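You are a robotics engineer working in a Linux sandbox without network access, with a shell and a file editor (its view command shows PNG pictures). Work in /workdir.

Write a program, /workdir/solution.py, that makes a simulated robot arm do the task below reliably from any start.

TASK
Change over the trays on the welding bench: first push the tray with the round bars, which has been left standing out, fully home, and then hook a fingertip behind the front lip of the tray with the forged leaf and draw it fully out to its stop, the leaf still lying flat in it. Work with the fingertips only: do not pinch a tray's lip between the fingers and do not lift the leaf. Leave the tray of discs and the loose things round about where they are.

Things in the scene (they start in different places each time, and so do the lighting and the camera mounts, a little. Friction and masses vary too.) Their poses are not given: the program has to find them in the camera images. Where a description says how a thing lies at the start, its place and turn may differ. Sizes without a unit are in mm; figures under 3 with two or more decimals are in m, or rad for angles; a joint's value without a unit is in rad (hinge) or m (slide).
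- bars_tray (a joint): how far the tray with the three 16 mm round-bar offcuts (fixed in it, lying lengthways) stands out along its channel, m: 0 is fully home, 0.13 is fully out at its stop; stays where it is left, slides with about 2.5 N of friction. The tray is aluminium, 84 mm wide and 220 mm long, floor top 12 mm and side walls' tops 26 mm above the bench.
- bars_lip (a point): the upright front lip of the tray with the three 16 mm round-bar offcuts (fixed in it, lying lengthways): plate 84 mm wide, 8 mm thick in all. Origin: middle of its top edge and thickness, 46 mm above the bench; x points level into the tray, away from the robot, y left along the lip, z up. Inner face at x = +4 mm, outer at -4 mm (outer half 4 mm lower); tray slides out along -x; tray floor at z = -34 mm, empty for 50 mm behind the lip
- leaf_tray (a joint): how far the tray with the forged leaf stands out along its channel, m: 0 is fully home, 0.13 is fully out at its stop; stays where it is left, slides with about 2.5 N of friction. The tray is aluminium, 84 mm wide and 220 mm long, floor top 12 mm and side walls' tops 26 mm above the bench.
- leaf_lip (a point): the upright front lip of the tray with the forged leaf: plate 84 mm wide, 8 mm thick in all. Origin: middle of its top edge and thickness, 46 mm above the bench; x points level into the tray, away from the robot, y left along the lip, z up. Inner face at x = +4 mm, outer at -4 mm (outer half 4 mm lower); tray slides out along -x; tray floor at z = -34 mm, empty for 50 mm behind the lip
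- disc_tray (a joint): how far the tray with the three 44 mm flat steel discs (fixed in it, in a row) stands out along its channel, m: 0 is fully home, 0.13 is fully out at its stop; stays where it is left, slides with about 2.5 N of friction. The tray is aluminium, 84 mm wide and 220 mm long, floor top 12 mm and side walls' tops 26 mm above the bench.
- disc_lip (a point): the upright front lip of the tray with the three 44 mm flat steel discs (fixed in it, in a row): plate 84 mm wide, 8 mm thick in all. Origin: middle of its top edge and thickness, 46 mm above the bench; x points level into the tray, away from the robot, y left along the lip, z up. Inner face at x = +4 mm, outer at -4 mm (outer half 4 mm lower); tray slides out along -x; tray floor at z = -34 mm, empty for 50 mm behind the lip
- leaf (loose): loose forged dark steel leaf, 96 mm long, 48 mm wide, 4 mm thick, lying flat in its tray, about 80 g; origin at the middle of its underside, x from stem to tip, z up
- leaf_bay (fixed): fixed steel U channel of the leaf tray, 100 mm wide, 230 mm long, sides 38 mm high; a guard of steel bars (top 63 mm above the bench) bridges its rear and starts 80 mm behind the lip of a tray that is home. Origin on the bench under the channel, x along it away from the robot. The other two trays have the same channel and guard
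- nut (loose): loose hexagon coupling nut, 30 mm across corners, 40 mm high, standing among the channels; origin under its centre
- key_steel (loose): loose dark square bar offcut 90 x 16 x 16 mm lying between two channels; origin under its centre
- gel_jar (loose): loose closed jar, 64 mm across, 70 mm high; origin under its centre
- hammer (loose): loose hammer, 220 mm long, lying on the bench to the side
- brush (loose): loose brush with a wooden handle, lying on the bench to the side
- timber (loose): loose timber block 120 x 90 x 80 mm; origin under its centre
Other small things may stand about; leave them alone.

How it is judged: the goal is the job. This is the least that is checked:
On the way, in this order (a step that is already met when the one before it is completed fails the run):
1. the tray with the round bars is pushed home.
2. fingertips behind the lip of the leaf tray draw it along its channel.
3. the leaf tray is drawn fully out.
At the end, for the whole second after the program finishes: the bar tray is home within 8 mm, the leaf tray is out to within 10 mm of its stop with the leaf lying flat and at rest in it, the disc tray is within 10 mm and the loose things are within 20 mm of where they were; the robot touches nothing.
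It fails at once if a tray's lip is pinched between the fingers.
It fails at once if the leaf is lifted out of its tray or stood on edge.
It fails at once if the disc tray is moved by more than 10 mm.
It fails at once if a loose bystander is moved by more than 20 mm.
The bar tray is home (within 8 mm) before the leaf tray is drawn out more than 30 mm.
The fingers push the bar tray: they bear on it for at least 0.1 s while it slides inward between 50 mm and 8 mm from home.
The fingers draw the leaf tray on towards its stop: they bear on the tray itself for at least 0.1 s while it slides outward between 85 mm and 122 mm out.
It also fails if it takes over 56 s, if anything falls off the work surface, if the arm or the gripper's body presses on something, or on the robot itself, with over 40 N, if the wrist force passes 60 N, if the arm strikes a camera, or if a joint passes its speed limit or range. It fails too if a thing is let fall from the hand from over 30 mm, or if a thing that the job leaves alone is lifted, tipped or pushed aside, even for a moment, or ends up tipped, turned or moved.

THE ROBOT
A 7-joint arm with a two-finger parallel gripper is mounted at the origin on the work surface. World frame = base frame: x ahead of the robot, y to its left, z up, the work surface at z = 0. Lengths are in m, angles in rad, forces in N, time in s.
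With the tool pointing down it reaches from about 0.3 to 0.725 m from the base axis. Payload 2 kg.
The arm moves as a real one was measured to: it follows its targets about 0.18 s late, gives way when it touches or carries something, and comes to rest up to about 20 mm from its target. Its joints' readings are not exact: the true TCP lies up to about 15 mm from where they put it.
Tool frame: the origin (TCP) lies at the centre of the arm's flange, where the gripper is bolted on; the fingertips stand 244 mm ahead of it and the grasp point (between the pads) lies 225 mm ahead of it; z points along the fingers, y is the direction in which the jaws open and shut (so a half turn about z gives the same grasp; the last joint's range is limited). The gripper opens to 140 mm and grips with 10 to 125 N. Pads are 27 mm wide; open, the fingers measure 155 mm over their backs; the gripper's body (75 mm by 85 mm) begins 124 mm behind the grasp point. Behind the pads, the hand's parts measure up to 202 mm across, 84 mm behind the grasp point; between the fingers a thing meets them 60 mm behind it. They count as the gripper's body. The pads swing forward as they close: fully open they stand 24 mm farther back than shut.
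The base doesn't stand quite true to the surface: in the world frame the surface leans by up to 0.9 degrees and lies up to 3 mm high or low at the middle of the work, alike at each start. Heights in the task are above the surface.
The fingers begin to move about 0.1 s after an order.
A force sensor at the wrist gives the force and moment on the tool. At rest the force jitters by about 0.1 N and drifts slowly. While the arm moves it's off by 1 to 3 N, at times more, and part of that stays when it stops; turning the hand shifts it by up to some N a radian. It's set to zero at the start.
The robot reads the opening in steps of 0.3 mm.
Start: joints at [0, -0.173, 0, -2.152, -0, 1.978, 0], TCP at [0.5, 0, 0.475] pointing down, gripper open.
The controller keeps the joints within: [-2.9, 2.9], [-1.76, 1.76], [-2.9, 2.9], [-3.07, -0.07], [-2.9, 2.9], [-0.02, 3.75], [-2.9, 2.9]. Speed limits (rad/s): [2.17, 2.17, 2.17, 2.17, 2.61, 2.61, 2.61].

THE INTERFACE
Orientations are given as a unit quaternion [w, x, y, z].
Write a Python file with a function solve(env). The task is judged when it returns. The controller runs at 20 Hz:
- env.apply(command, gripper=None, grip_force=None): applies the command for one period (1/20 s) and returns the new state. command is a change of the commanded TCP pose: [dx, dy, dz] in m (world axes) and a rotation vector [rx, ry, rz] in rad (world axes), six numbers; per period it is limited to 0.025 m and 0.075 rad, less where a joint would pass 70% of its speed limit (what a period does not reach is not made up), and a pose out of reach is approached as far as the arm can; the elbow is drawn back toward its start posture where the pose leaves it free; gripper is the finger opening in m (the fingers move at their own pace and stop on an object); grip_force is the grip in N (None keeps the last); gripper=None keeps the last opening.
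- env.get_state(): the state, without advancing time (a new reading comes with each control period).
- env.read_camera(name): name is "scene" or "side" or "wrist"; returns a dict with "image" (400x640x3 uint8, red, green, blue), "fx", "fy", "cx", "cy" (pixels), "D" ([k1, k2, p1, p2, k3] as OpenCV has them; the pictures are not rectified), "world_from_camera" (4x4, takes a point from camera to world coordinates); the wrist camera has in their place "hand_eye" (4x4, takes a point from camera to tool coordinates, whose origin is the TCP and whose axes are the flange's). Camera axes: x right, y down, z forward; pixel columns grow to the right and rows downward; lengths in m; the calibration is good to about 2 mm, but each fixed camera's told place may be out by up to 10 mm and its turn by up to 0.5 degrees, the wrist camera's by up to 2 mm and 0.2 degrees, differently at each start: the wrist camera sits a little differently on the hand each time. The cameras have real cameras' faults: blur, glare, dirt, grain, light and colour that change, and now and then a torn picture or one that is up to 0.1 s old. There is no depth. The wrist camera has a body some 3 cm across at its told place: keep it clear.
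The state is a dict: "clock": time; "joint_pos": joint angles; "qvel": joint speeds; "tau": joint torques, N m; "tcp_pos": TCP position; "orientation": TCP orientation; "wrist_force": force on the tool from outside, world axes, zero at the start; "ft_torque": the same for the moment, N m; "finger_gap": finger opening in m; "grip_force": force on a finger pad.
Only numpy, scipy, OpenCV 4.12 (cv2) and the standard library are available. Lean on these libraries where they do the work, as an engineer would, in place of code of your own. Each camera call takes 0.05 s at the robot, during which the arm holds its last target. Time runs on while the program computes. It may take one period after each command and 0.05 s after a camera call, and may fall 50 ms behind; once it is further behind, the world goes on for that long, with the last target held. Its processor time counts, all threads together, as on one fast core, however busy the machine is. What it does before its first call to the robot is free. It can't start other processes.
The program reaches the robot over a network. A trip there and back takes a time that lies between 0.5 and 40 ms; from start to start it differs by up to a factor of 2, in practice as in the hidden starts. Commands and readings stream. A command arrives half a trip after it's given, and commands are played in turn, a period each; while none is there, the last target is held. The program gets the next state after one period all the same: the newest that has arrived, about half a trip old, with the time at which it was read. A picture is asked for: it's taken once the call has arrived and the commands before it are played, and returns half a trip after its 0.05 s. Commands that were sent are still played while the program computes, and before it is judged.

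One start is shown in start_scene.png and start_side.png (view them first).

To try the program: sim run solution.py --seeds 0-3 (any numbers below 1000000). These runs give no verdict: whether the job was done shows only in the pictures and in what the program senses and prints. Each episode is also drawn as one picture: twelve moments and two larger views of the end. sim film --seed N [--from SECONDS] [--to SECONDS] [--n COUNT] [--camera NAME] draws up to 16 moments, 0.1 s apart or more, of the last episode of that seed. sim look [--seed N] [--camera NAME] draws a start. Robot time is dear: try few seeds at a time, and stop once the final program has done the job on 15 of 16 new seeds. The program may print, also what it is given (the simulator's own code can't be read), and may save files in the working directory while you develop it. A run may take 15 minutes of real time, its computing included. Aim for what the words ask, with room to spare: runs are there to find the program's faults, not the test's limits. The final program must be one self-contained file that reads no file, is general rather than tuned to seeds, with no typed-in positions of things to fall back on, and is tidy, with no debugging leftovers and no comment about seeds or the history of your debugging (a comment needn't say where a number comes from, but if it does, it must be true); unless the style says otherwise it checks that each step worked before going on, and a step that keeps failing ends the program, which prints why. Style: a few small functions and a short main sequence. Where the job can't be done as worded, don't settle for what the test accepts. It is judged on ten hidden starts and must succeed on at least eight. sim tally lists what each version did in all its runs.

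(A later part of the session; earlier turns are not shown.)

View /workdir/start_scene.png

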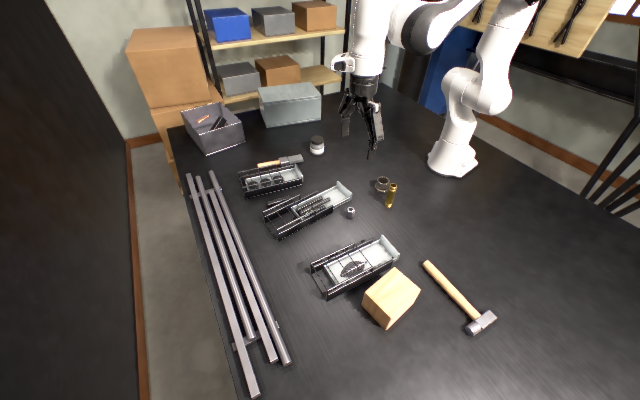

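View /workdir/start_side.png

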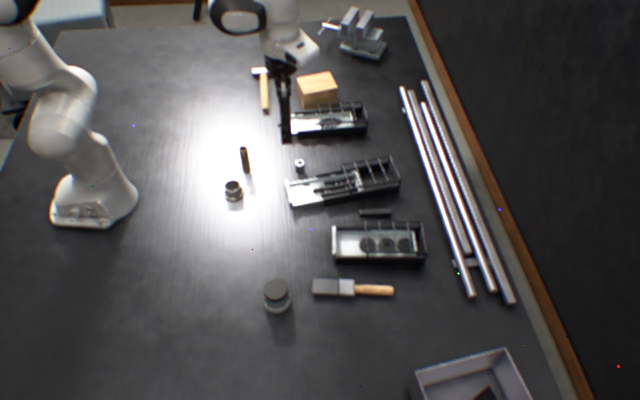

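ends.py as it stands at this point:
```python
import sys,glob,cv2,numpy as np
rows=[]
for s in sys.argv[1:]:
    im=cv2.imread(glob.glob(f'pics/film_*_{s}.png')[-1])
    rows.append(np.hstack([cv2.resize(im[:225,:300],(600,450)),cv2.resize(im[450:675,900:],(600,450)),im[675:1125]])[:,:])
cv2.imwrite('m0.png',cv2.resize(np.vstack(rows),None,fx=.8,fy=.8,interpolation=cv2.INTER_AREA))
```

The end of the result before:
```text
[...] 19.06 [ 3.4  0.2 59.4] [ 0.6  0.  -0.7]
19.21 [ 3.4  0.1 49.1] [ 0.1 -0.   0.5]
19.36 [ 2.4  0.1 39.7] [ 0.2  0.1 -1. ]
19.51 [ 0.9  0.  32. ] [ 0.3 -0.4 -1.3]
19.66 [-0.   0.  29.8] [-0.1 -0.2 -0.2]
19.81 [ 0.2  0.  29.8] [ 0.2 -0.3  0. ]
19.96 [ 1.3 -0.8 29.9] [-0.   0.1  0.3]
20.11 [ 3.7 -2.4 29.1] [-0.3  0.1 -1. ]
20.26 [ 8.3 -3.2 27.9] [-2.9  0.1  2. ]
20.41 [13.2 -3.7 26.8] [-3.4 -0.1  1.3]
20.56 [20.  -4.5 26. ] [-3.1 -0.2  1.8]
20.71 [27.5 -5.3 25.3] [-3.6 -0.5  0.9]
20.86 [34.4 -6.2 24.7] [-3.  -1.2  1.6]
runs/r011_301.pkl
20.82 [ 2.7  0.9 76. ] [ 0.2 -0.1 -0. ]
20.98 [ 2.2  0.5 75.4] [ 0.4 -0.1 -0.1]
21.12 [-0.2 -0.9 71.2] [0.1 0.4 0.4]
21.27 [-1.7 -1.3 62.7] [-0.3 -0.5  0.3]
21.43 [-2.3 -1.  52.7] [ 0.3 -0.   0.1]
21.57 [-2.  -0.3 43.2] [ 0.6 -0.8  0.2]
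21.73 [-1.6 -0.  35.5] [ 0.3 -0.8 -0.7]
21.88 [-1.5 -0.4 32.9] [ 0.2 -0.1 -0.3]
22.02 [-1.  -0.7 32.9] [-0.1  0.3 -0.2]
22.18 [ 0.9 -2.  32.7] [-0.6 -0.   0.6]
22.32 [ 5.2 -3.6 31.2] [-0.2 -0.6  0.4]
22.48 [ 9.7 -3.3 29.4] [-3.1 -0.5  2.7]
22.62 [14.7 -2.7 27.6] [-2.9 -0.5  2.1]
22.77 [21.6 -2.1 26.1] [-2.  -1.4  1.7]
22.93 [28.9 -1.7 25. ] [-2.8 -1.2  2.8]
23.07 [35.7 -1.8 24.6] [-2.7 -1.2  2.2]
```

```bash
cd /workdir; sim film --seed 196 --from 18.6 --to 21.5 --n 8 --camera wrist; sim film --seed 112 --from 20.8 --to 23.7 --n 8 --camera wrist; python3 -c "
import cv2,glob,numpy as np
cv2.imwrite('m0.png',cv2.resize(np.vstack([cv2.imread(sorted(glob.glob(f'pics/part_*{s}*'))[-1]) for s in (196,112)]),None,fx=1.5,fy=1.5))"
```

View /workdir/m0.png

```text
picture: /workdir/pics/part_1_196.png
picture: /workdir/pics/part_2_112.png
```

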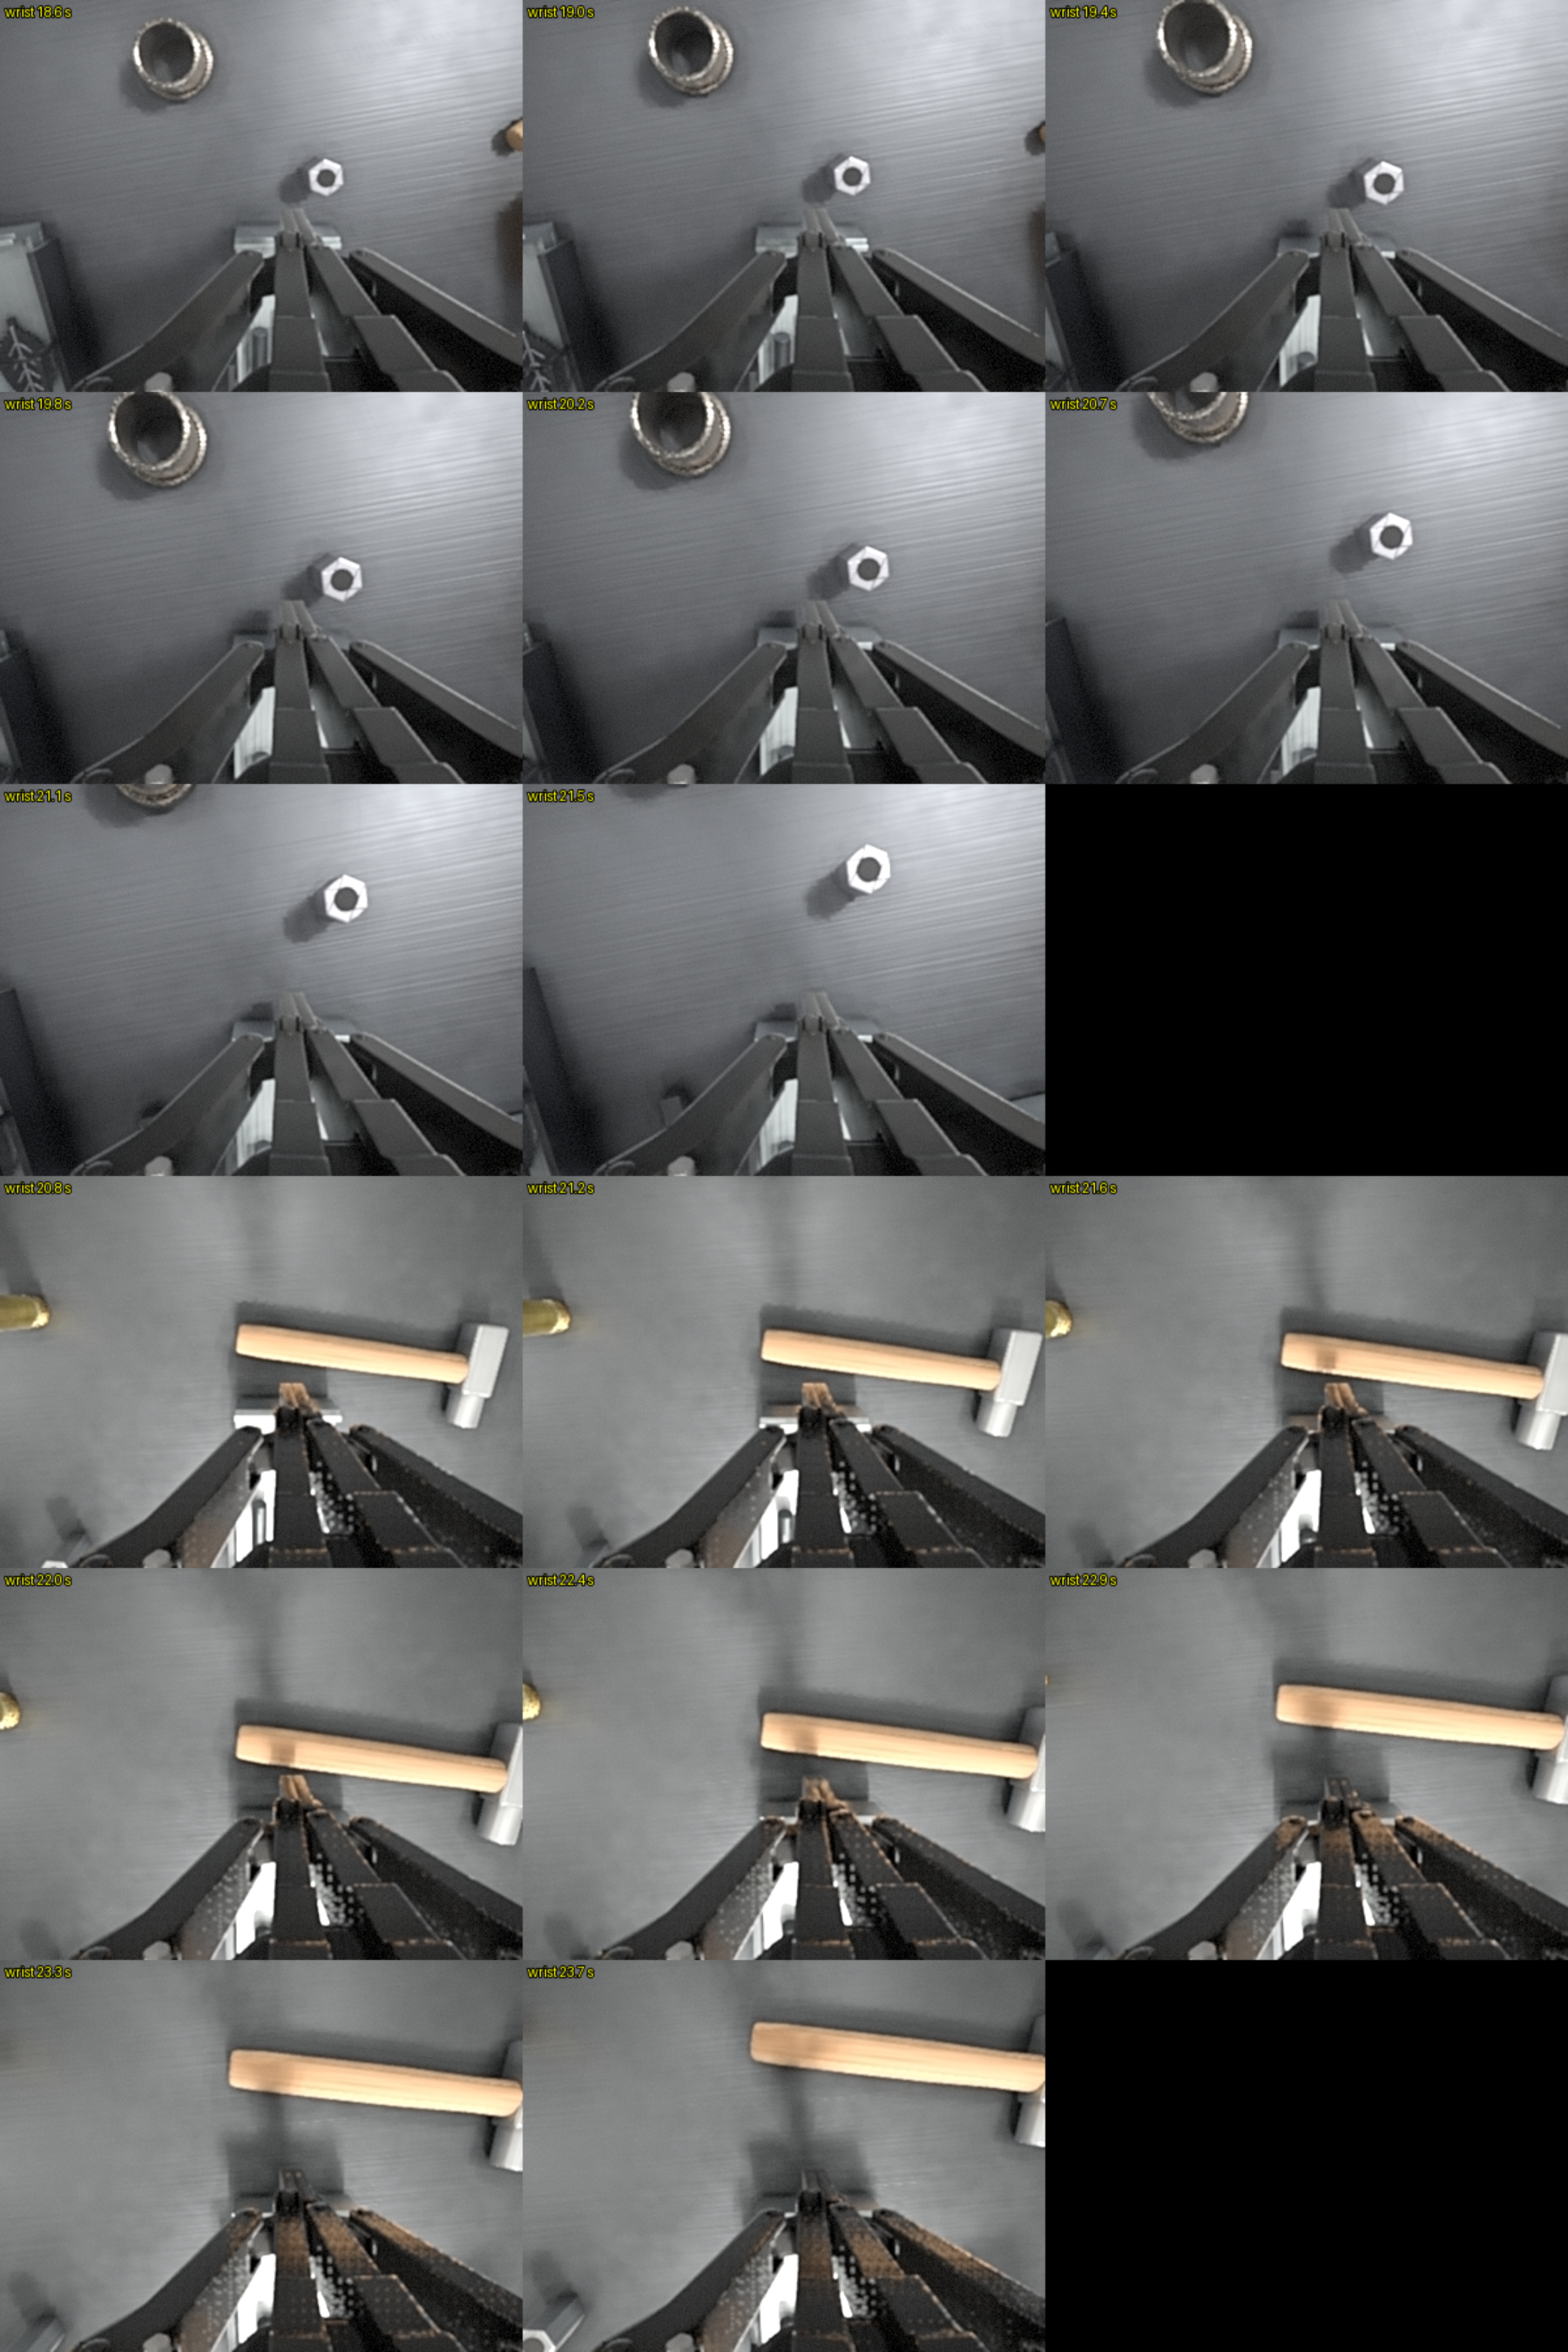

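```bash
cd /workdir; sim run solution.py --seeds 3000-3007 | grep -v -e drawn -e printed; python3 ends.py 3000 3001 3002 3003; cp m0.png m1.png; python3 ends.py 3004 3005 3006 3007
```

View /workdir/m1.png

View /workdir/m0.png

```text
seed 3000: ran (42.32 s, 1.03 s of it while the program computed)
  peaks (forces smoothed over 0.04 s; joint_speed as a share of its limit): {'wrist_N': 14.67, 'joint_speed': 0.45}
    The bar tray stands 0 mm out.
    The leaf tray stands 132 mm out.
    Done.
seed 3001: ran (40.28 s, 1.05 s of it while the program computed)
  peaks (forces smoothed over 0.04 s; joint_speed as a share of its limit): {'wrist_N': 16.37, 'joint_speed': 0.5}
    The bar tray stands 0 mm out.
    The leaf tray stands 131 mm out.
    Done.
seed 3002: ran (39.68 s, 1.0 s of it while the program computed)
  peaks (forces smoothed over 0.04 s; joint_speed as a share of its limit): {'wrist_N': 17.0, 'joint_speed': 0.69}
    The bar tray stands 0 mm out.
    The leaf tray stands 132 mm out.
    Done.
seed 3003: ran (40.69 s, 1.04 s of it while the program computed)
  peaks (forces smoothed over 0.04 s; joint_speed as a share of its limit): {'wrist_N': 15.62, 'joint_speed': 0.65}
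    The bar tray stands 0 mm out.
    The leaf tray stands 131 mm out.
    Done.
seed 3004: ran (38.06 s, 0.94 s of it while the program computed)
  peaks (forces smoothed over 0.04 s; joint_speed as a share of its limit): {'wrist_N': 17.79, 'joint_speed': 0.56}
    The bar tray stands 0 mm out.
    The leaf tray stands 131 mm out.
    Done.
seed 3005: ran (38.11 s, 0.99 s of it while the program computed)
  peaks (forces smoothed over 0.04 s; joint_speed as a share of its limit): {'wrist_N': 14.9, 'joint_speed': 0.62}
    The bar tray stands -1 mm out.
    The leaf tray stands 130 mm out.
    Done.
seed 3006: ran (40.8 s, 0.99 s of it while the program computed)
  peaks (forces smoothed over 0.04 s; joint_speed as a share of its limit): {'wrist_N': 15.91, 'joint_speed': 0.46}
    The bar tray stands 0 mm out.
    The leaf tray stands 132 mm out.
    Done.
seed 3007: ran (37.34 s, 0.99 s of it while the program computed)
  peaks (forces smoothed over 0.04 s; joint_speed as a share of its limit): {'wrist_N': 15.88, 'joint_speed': 0.45}
    The bar tray stands 1 mm out.
    The leaf tray stands 131 mm out.
    Done.
8 run
```

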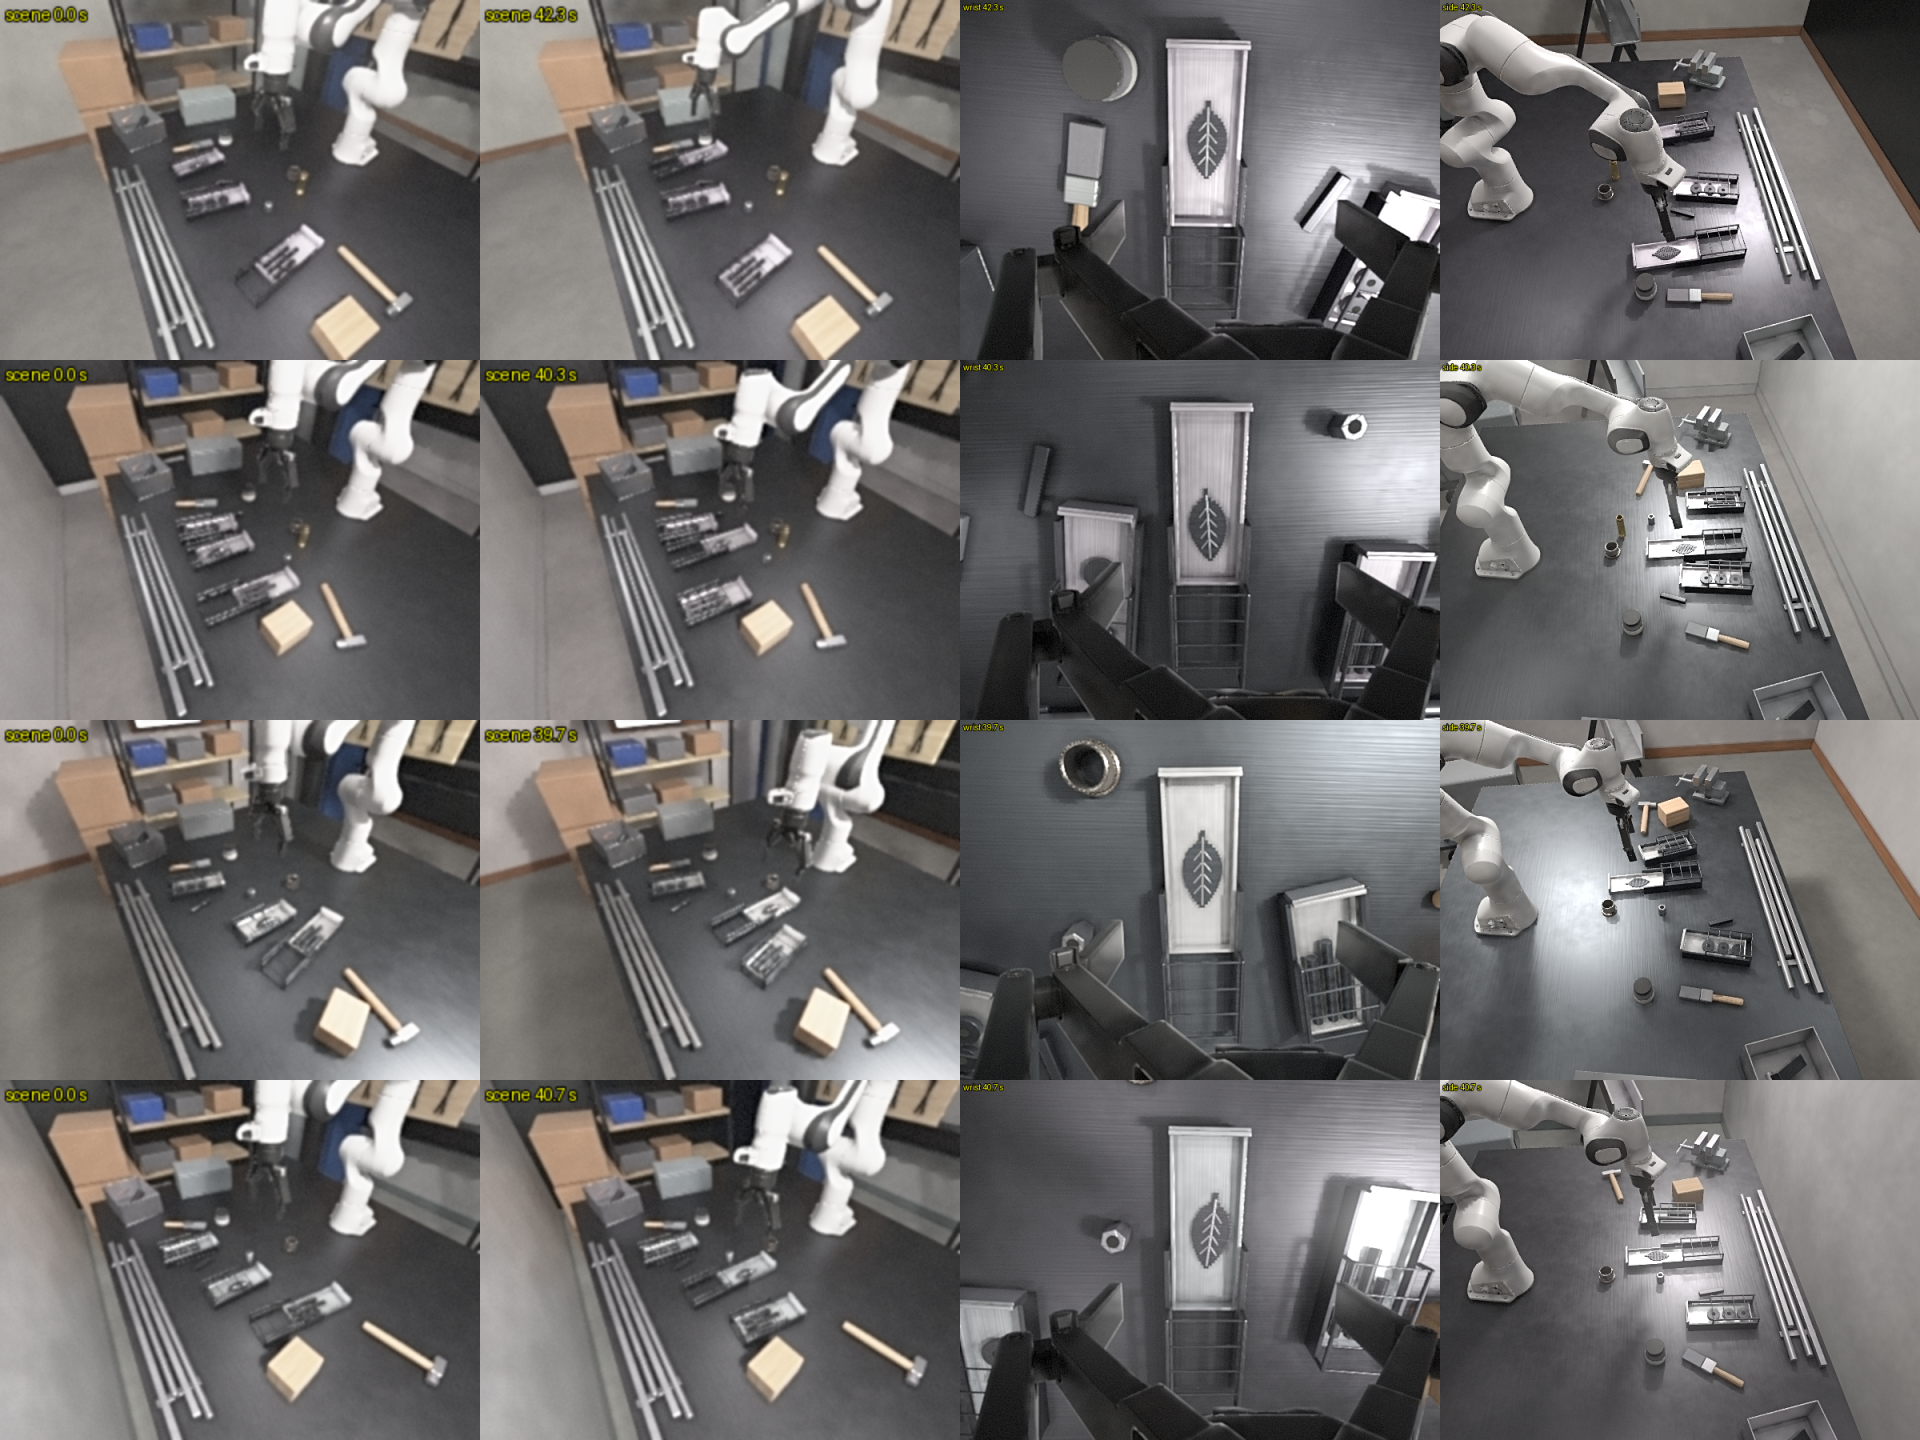

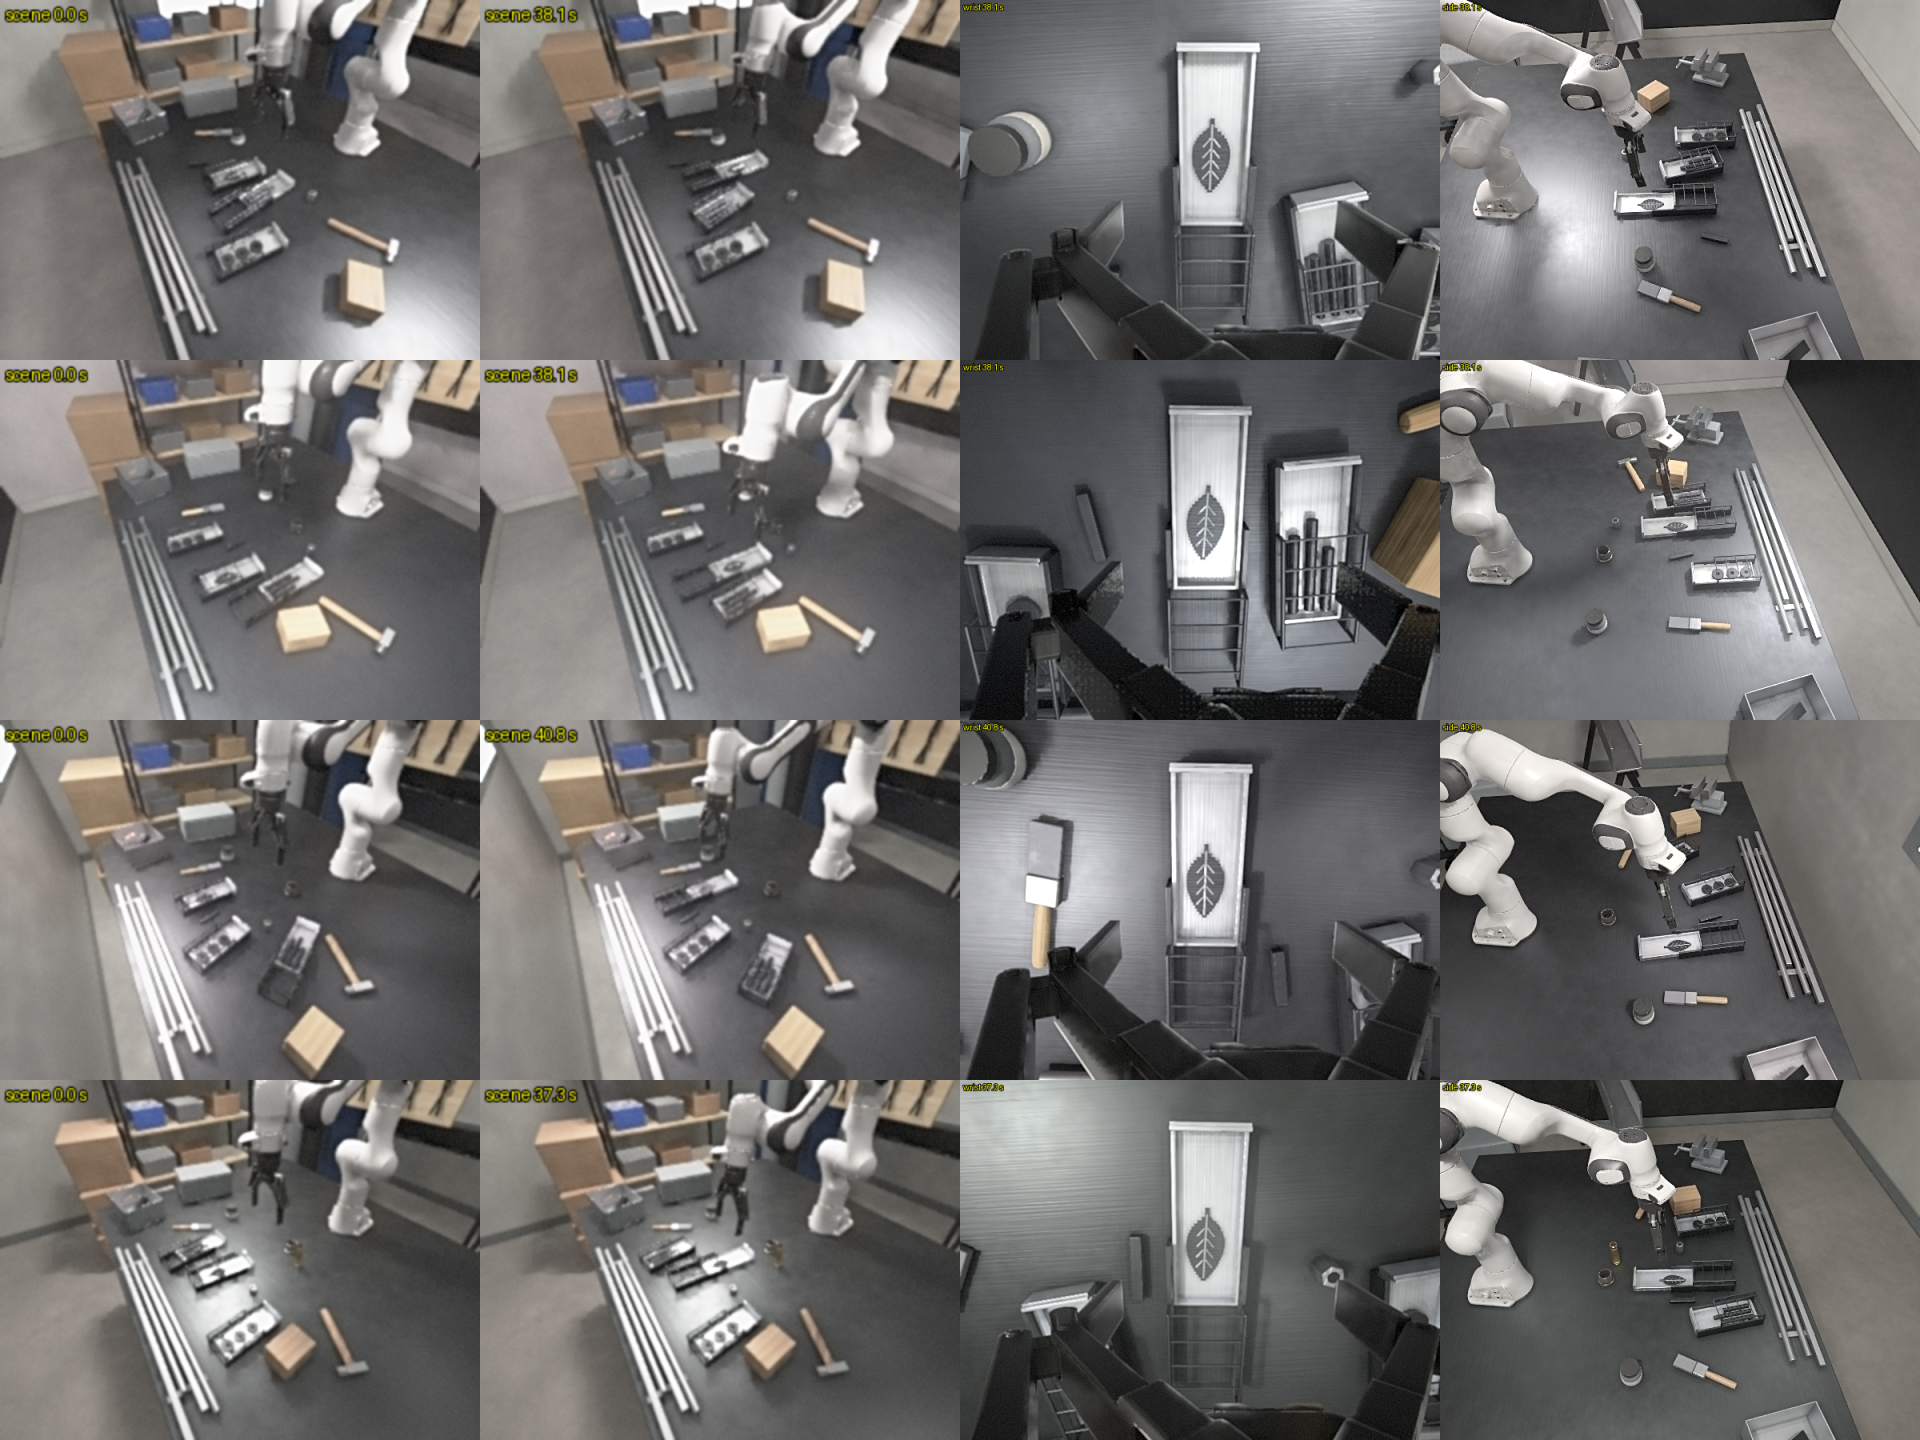

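```bash
cd /workdir; sim run solution.py --seeds 3008-3015 | grep -v -e drawn -e printed; python3 ends.py 3008 3009 3010 3011; cp m0.png m1.png; python3 ends.py 3012 3013 3014 3015; sim tally
```

View /workdir/m1.png

View /workdir/m0.png

```text
seed 3008: ran (37.93 s, 1.04 s of it while the program computed)
  peaks (forces smoothed over 0.04 s; joint_speed as a share of its limit): {'wrist_N': 17.84, 'joint_speed': 0.46}
    The bar tray stands 2 mm out.
    The leaf tray stands 131 mm out.
    Done.
seed 3009: ran (39.38 s, 1.06 s of it while the program computed)
  peaks (forces smoothed over 0.04 s; joint_speed as a share of its limit): {'wrist_N': 16.25, 'joint_speed': 0.35}
    The bar tray stands -1 mm out.
    The leaf tray stands 131 mm out.
    Done.
seed 3010: ran (40.97 s, 1.02 s of it while the program computed)
  peaks (forces smoothed over 0.04 s; joint_speed as a share of its limit): {'wrist_N': 15.52, 'joint_speed': 0.48}
    The bar tray stands 0 mm out.
    The leaf tray stands 131 mm out.
    Done.
seed 3011: ran (38.94 s, 1.07 s of it while the program computed)
  peaks (forces smoothed over 0.04 s; joint_speed as a share of its limit): {'wrist_N': 15.59, 'joint_speed': 0.6}
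    The bar tray stands 0 mm out.
    The leaf tray stands 132 mm out.
    Done.
seed 3012: ran (40.85 s, 0.93 s of it while the program computed)
  peaks (forces smoothed over 0.04 s; joint_speed as a share of its limit): {'wrist_N': 15.5, 'joint_speed': 0.6}
    The bar tray stands 1 mm out.
    The leaf tray stands 131 mm out.
    Done.
seed 3013: ran (38.89 s, 1.03 s of it while the program computed)
  peaks (forces smoothed over 0.04 s; joint_speed as a share of its limit): {'wrist_N': 15.47, 'joint_speed': 0.42}
    The bar tray stands 1 mm out.
    The leaf tray stands 131 mm out.
    Done.
seed 3014: ran (38.74 s, 1.05 s of it while the program computed)
  peaks (forces smoothed over 0.04 s; joint_speed as a share of its limit): {'wrist_N': 15.39, 'joint_speed': 0.44}
    The bar tray stands 0 mm out.
    The leaf tray stands 131 mm out.
    Done.
seed 3015: ran (37.45 s, 0.97 s of it while the program computed)
  peaks (forces smoothed over 0.04 s; joint_speed as a share of its limit): {'wrist_N': 16.51, 'joint_speed': 0.35}
    The bar tray stands 1 mm out.
    The leaf tray stands 131 mm out.
    Done.
8 run
version 1, probe.py: 1 runs, on seeds 0; peak wrist force 2 N, highest fall 0 mm, largest shift of a thing to be left alone 0 mm
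version 2, probe.py: 6 runs, on seeds 1-6; peak wrist force 2 N, highest fall 0 mm, largest shift of a thing to be left alone 0 mm
version 3, dev.py: 1 runs, on seeds 0; peak wrist force 18 N, highest fall 0 mm, largest shift of a thing to be left alone 0 mm
version 4, dev.py: 5 runs, on seeds 117,120-122,126; peak wrist force 16 N, highest fall 0 mm, largest shift of a thing to be left alone 0 mm
version 5, dev.py: 4 runs, on seeds 5,114,126,138; peak wrist force 16 N, highest fall 0 mm, largest shift of a thing to be left alone 0 mm
version 6, solution.py: 4 runs, on seeds 2000-2003; peak wrist force 17 N, highest fall 0 mm, largest shift of a thing to be left alone 0 mm
version 7, dev.py: 2 runs, on seeds 112,196; peak wrist force 18 N, highest fall 0 mm, largest shift of a thing to be left alone 0 mm
version 8, solution.py as it stands: 16 runs, on seeds 3000-3015; peak wrist force 18 N, highest fall 0 mm, largest shift of a thing to be left alone 0 mm
```

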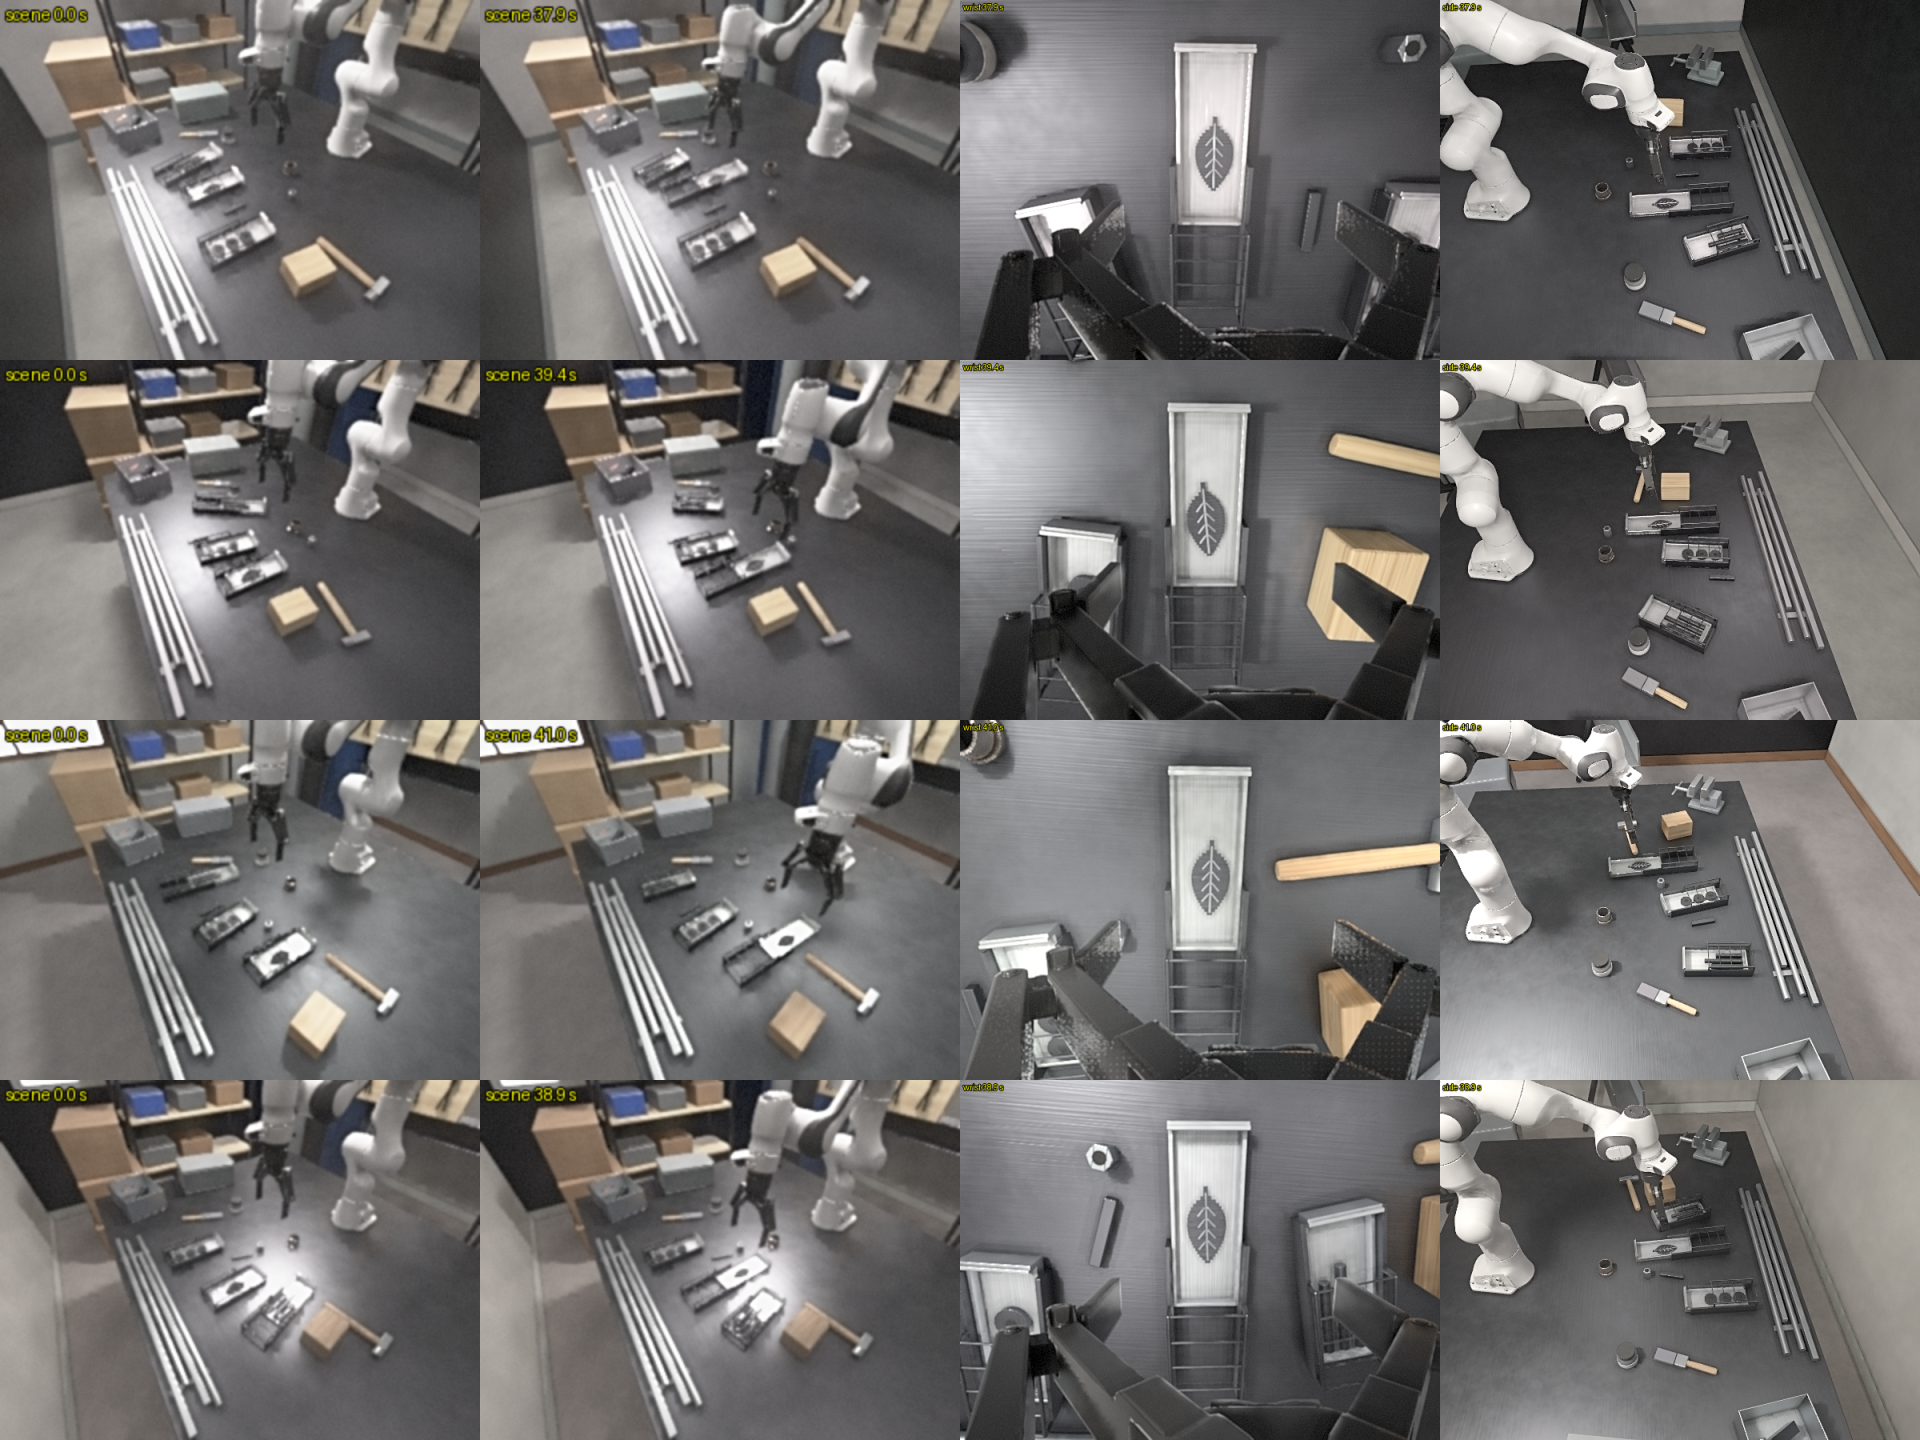

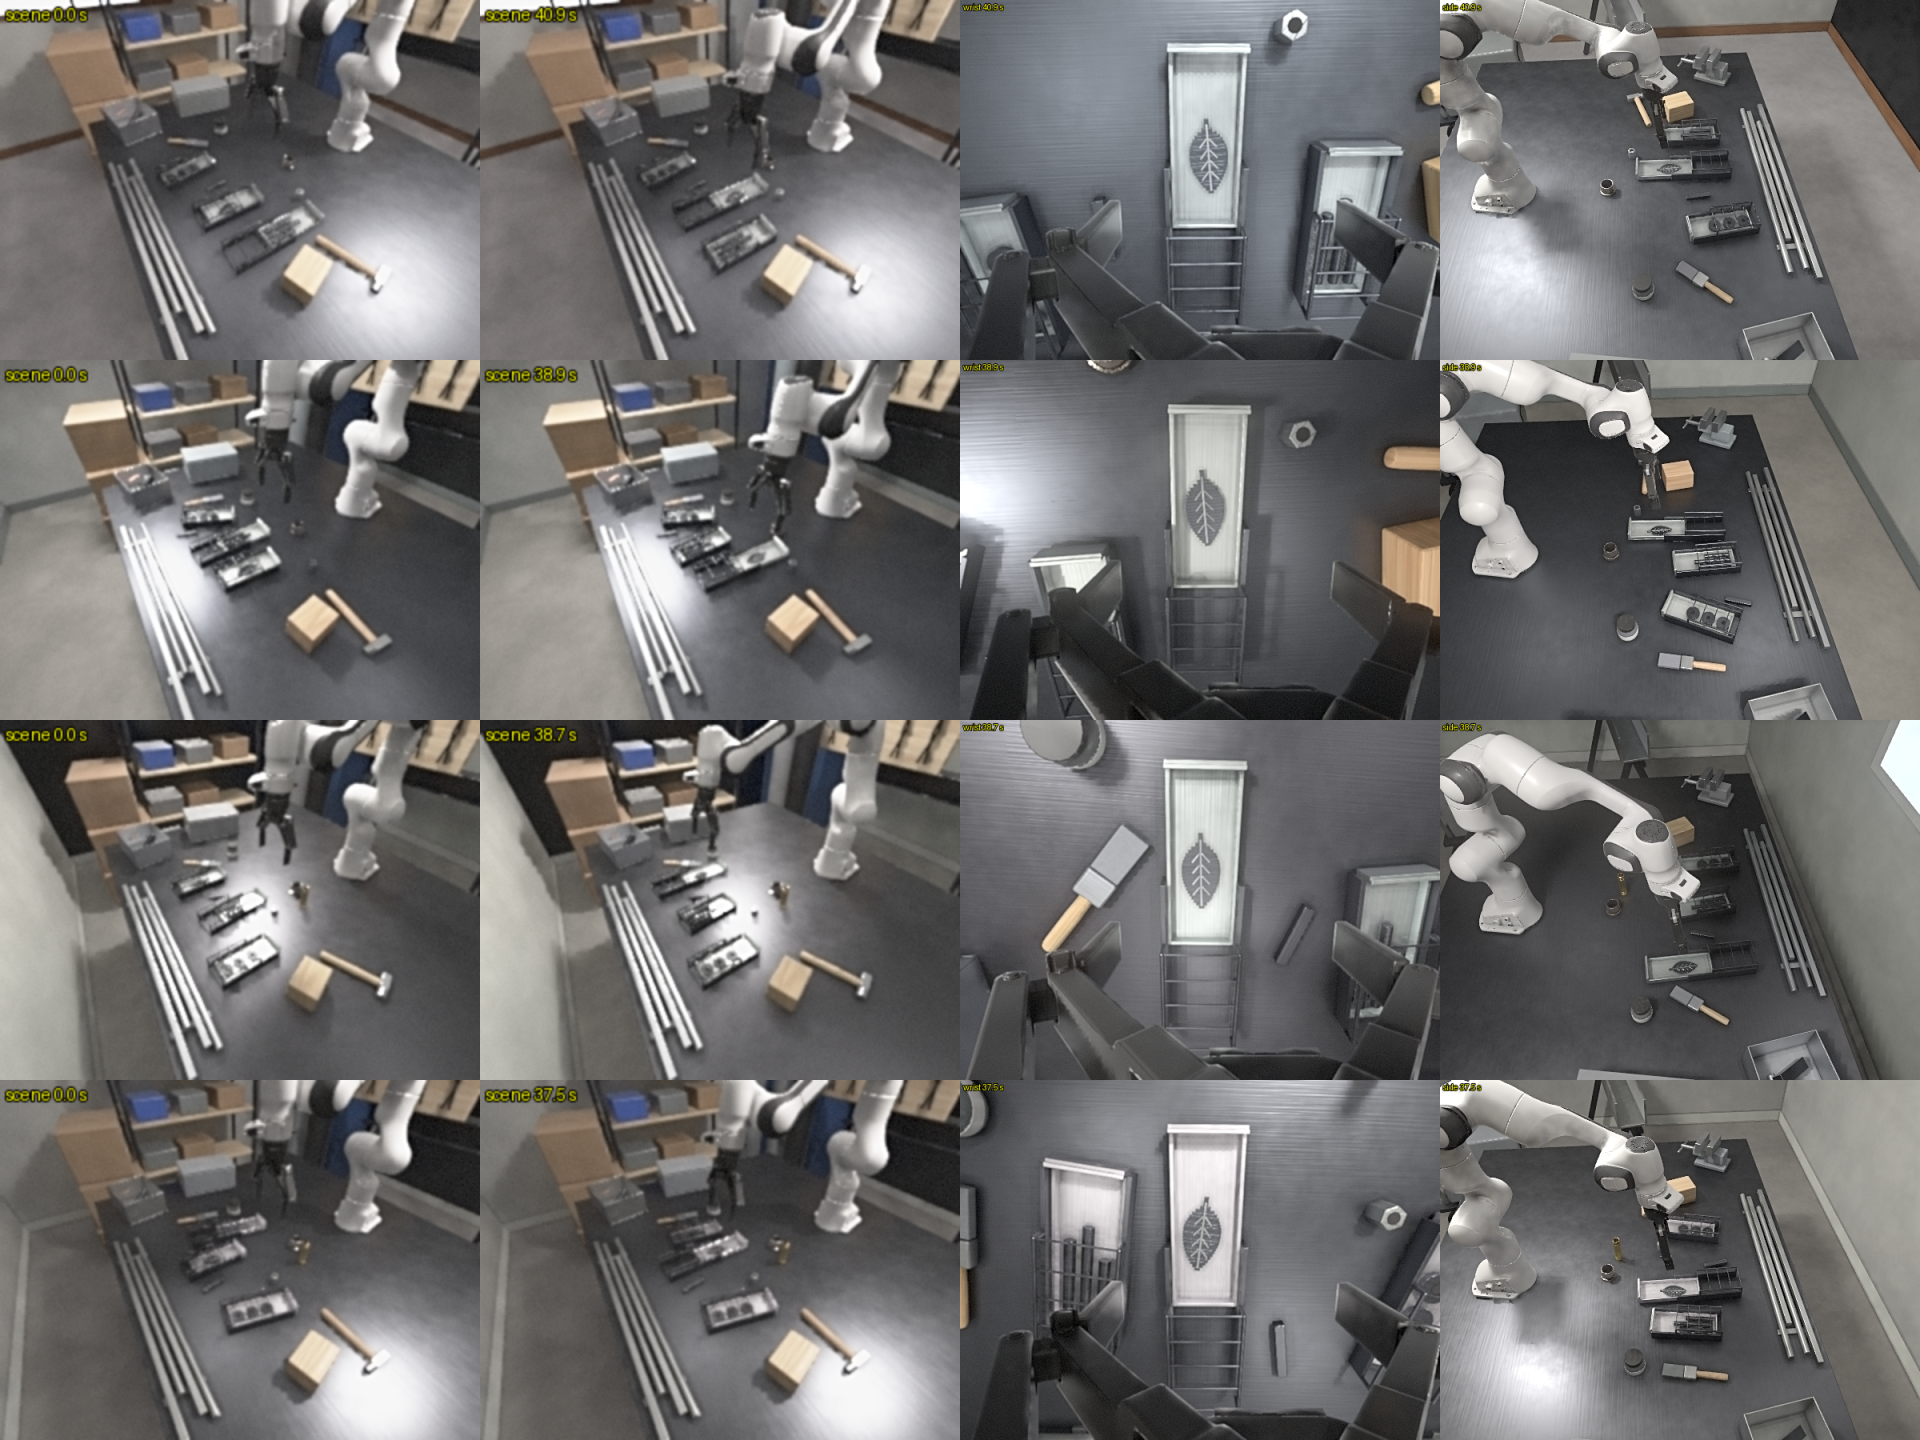

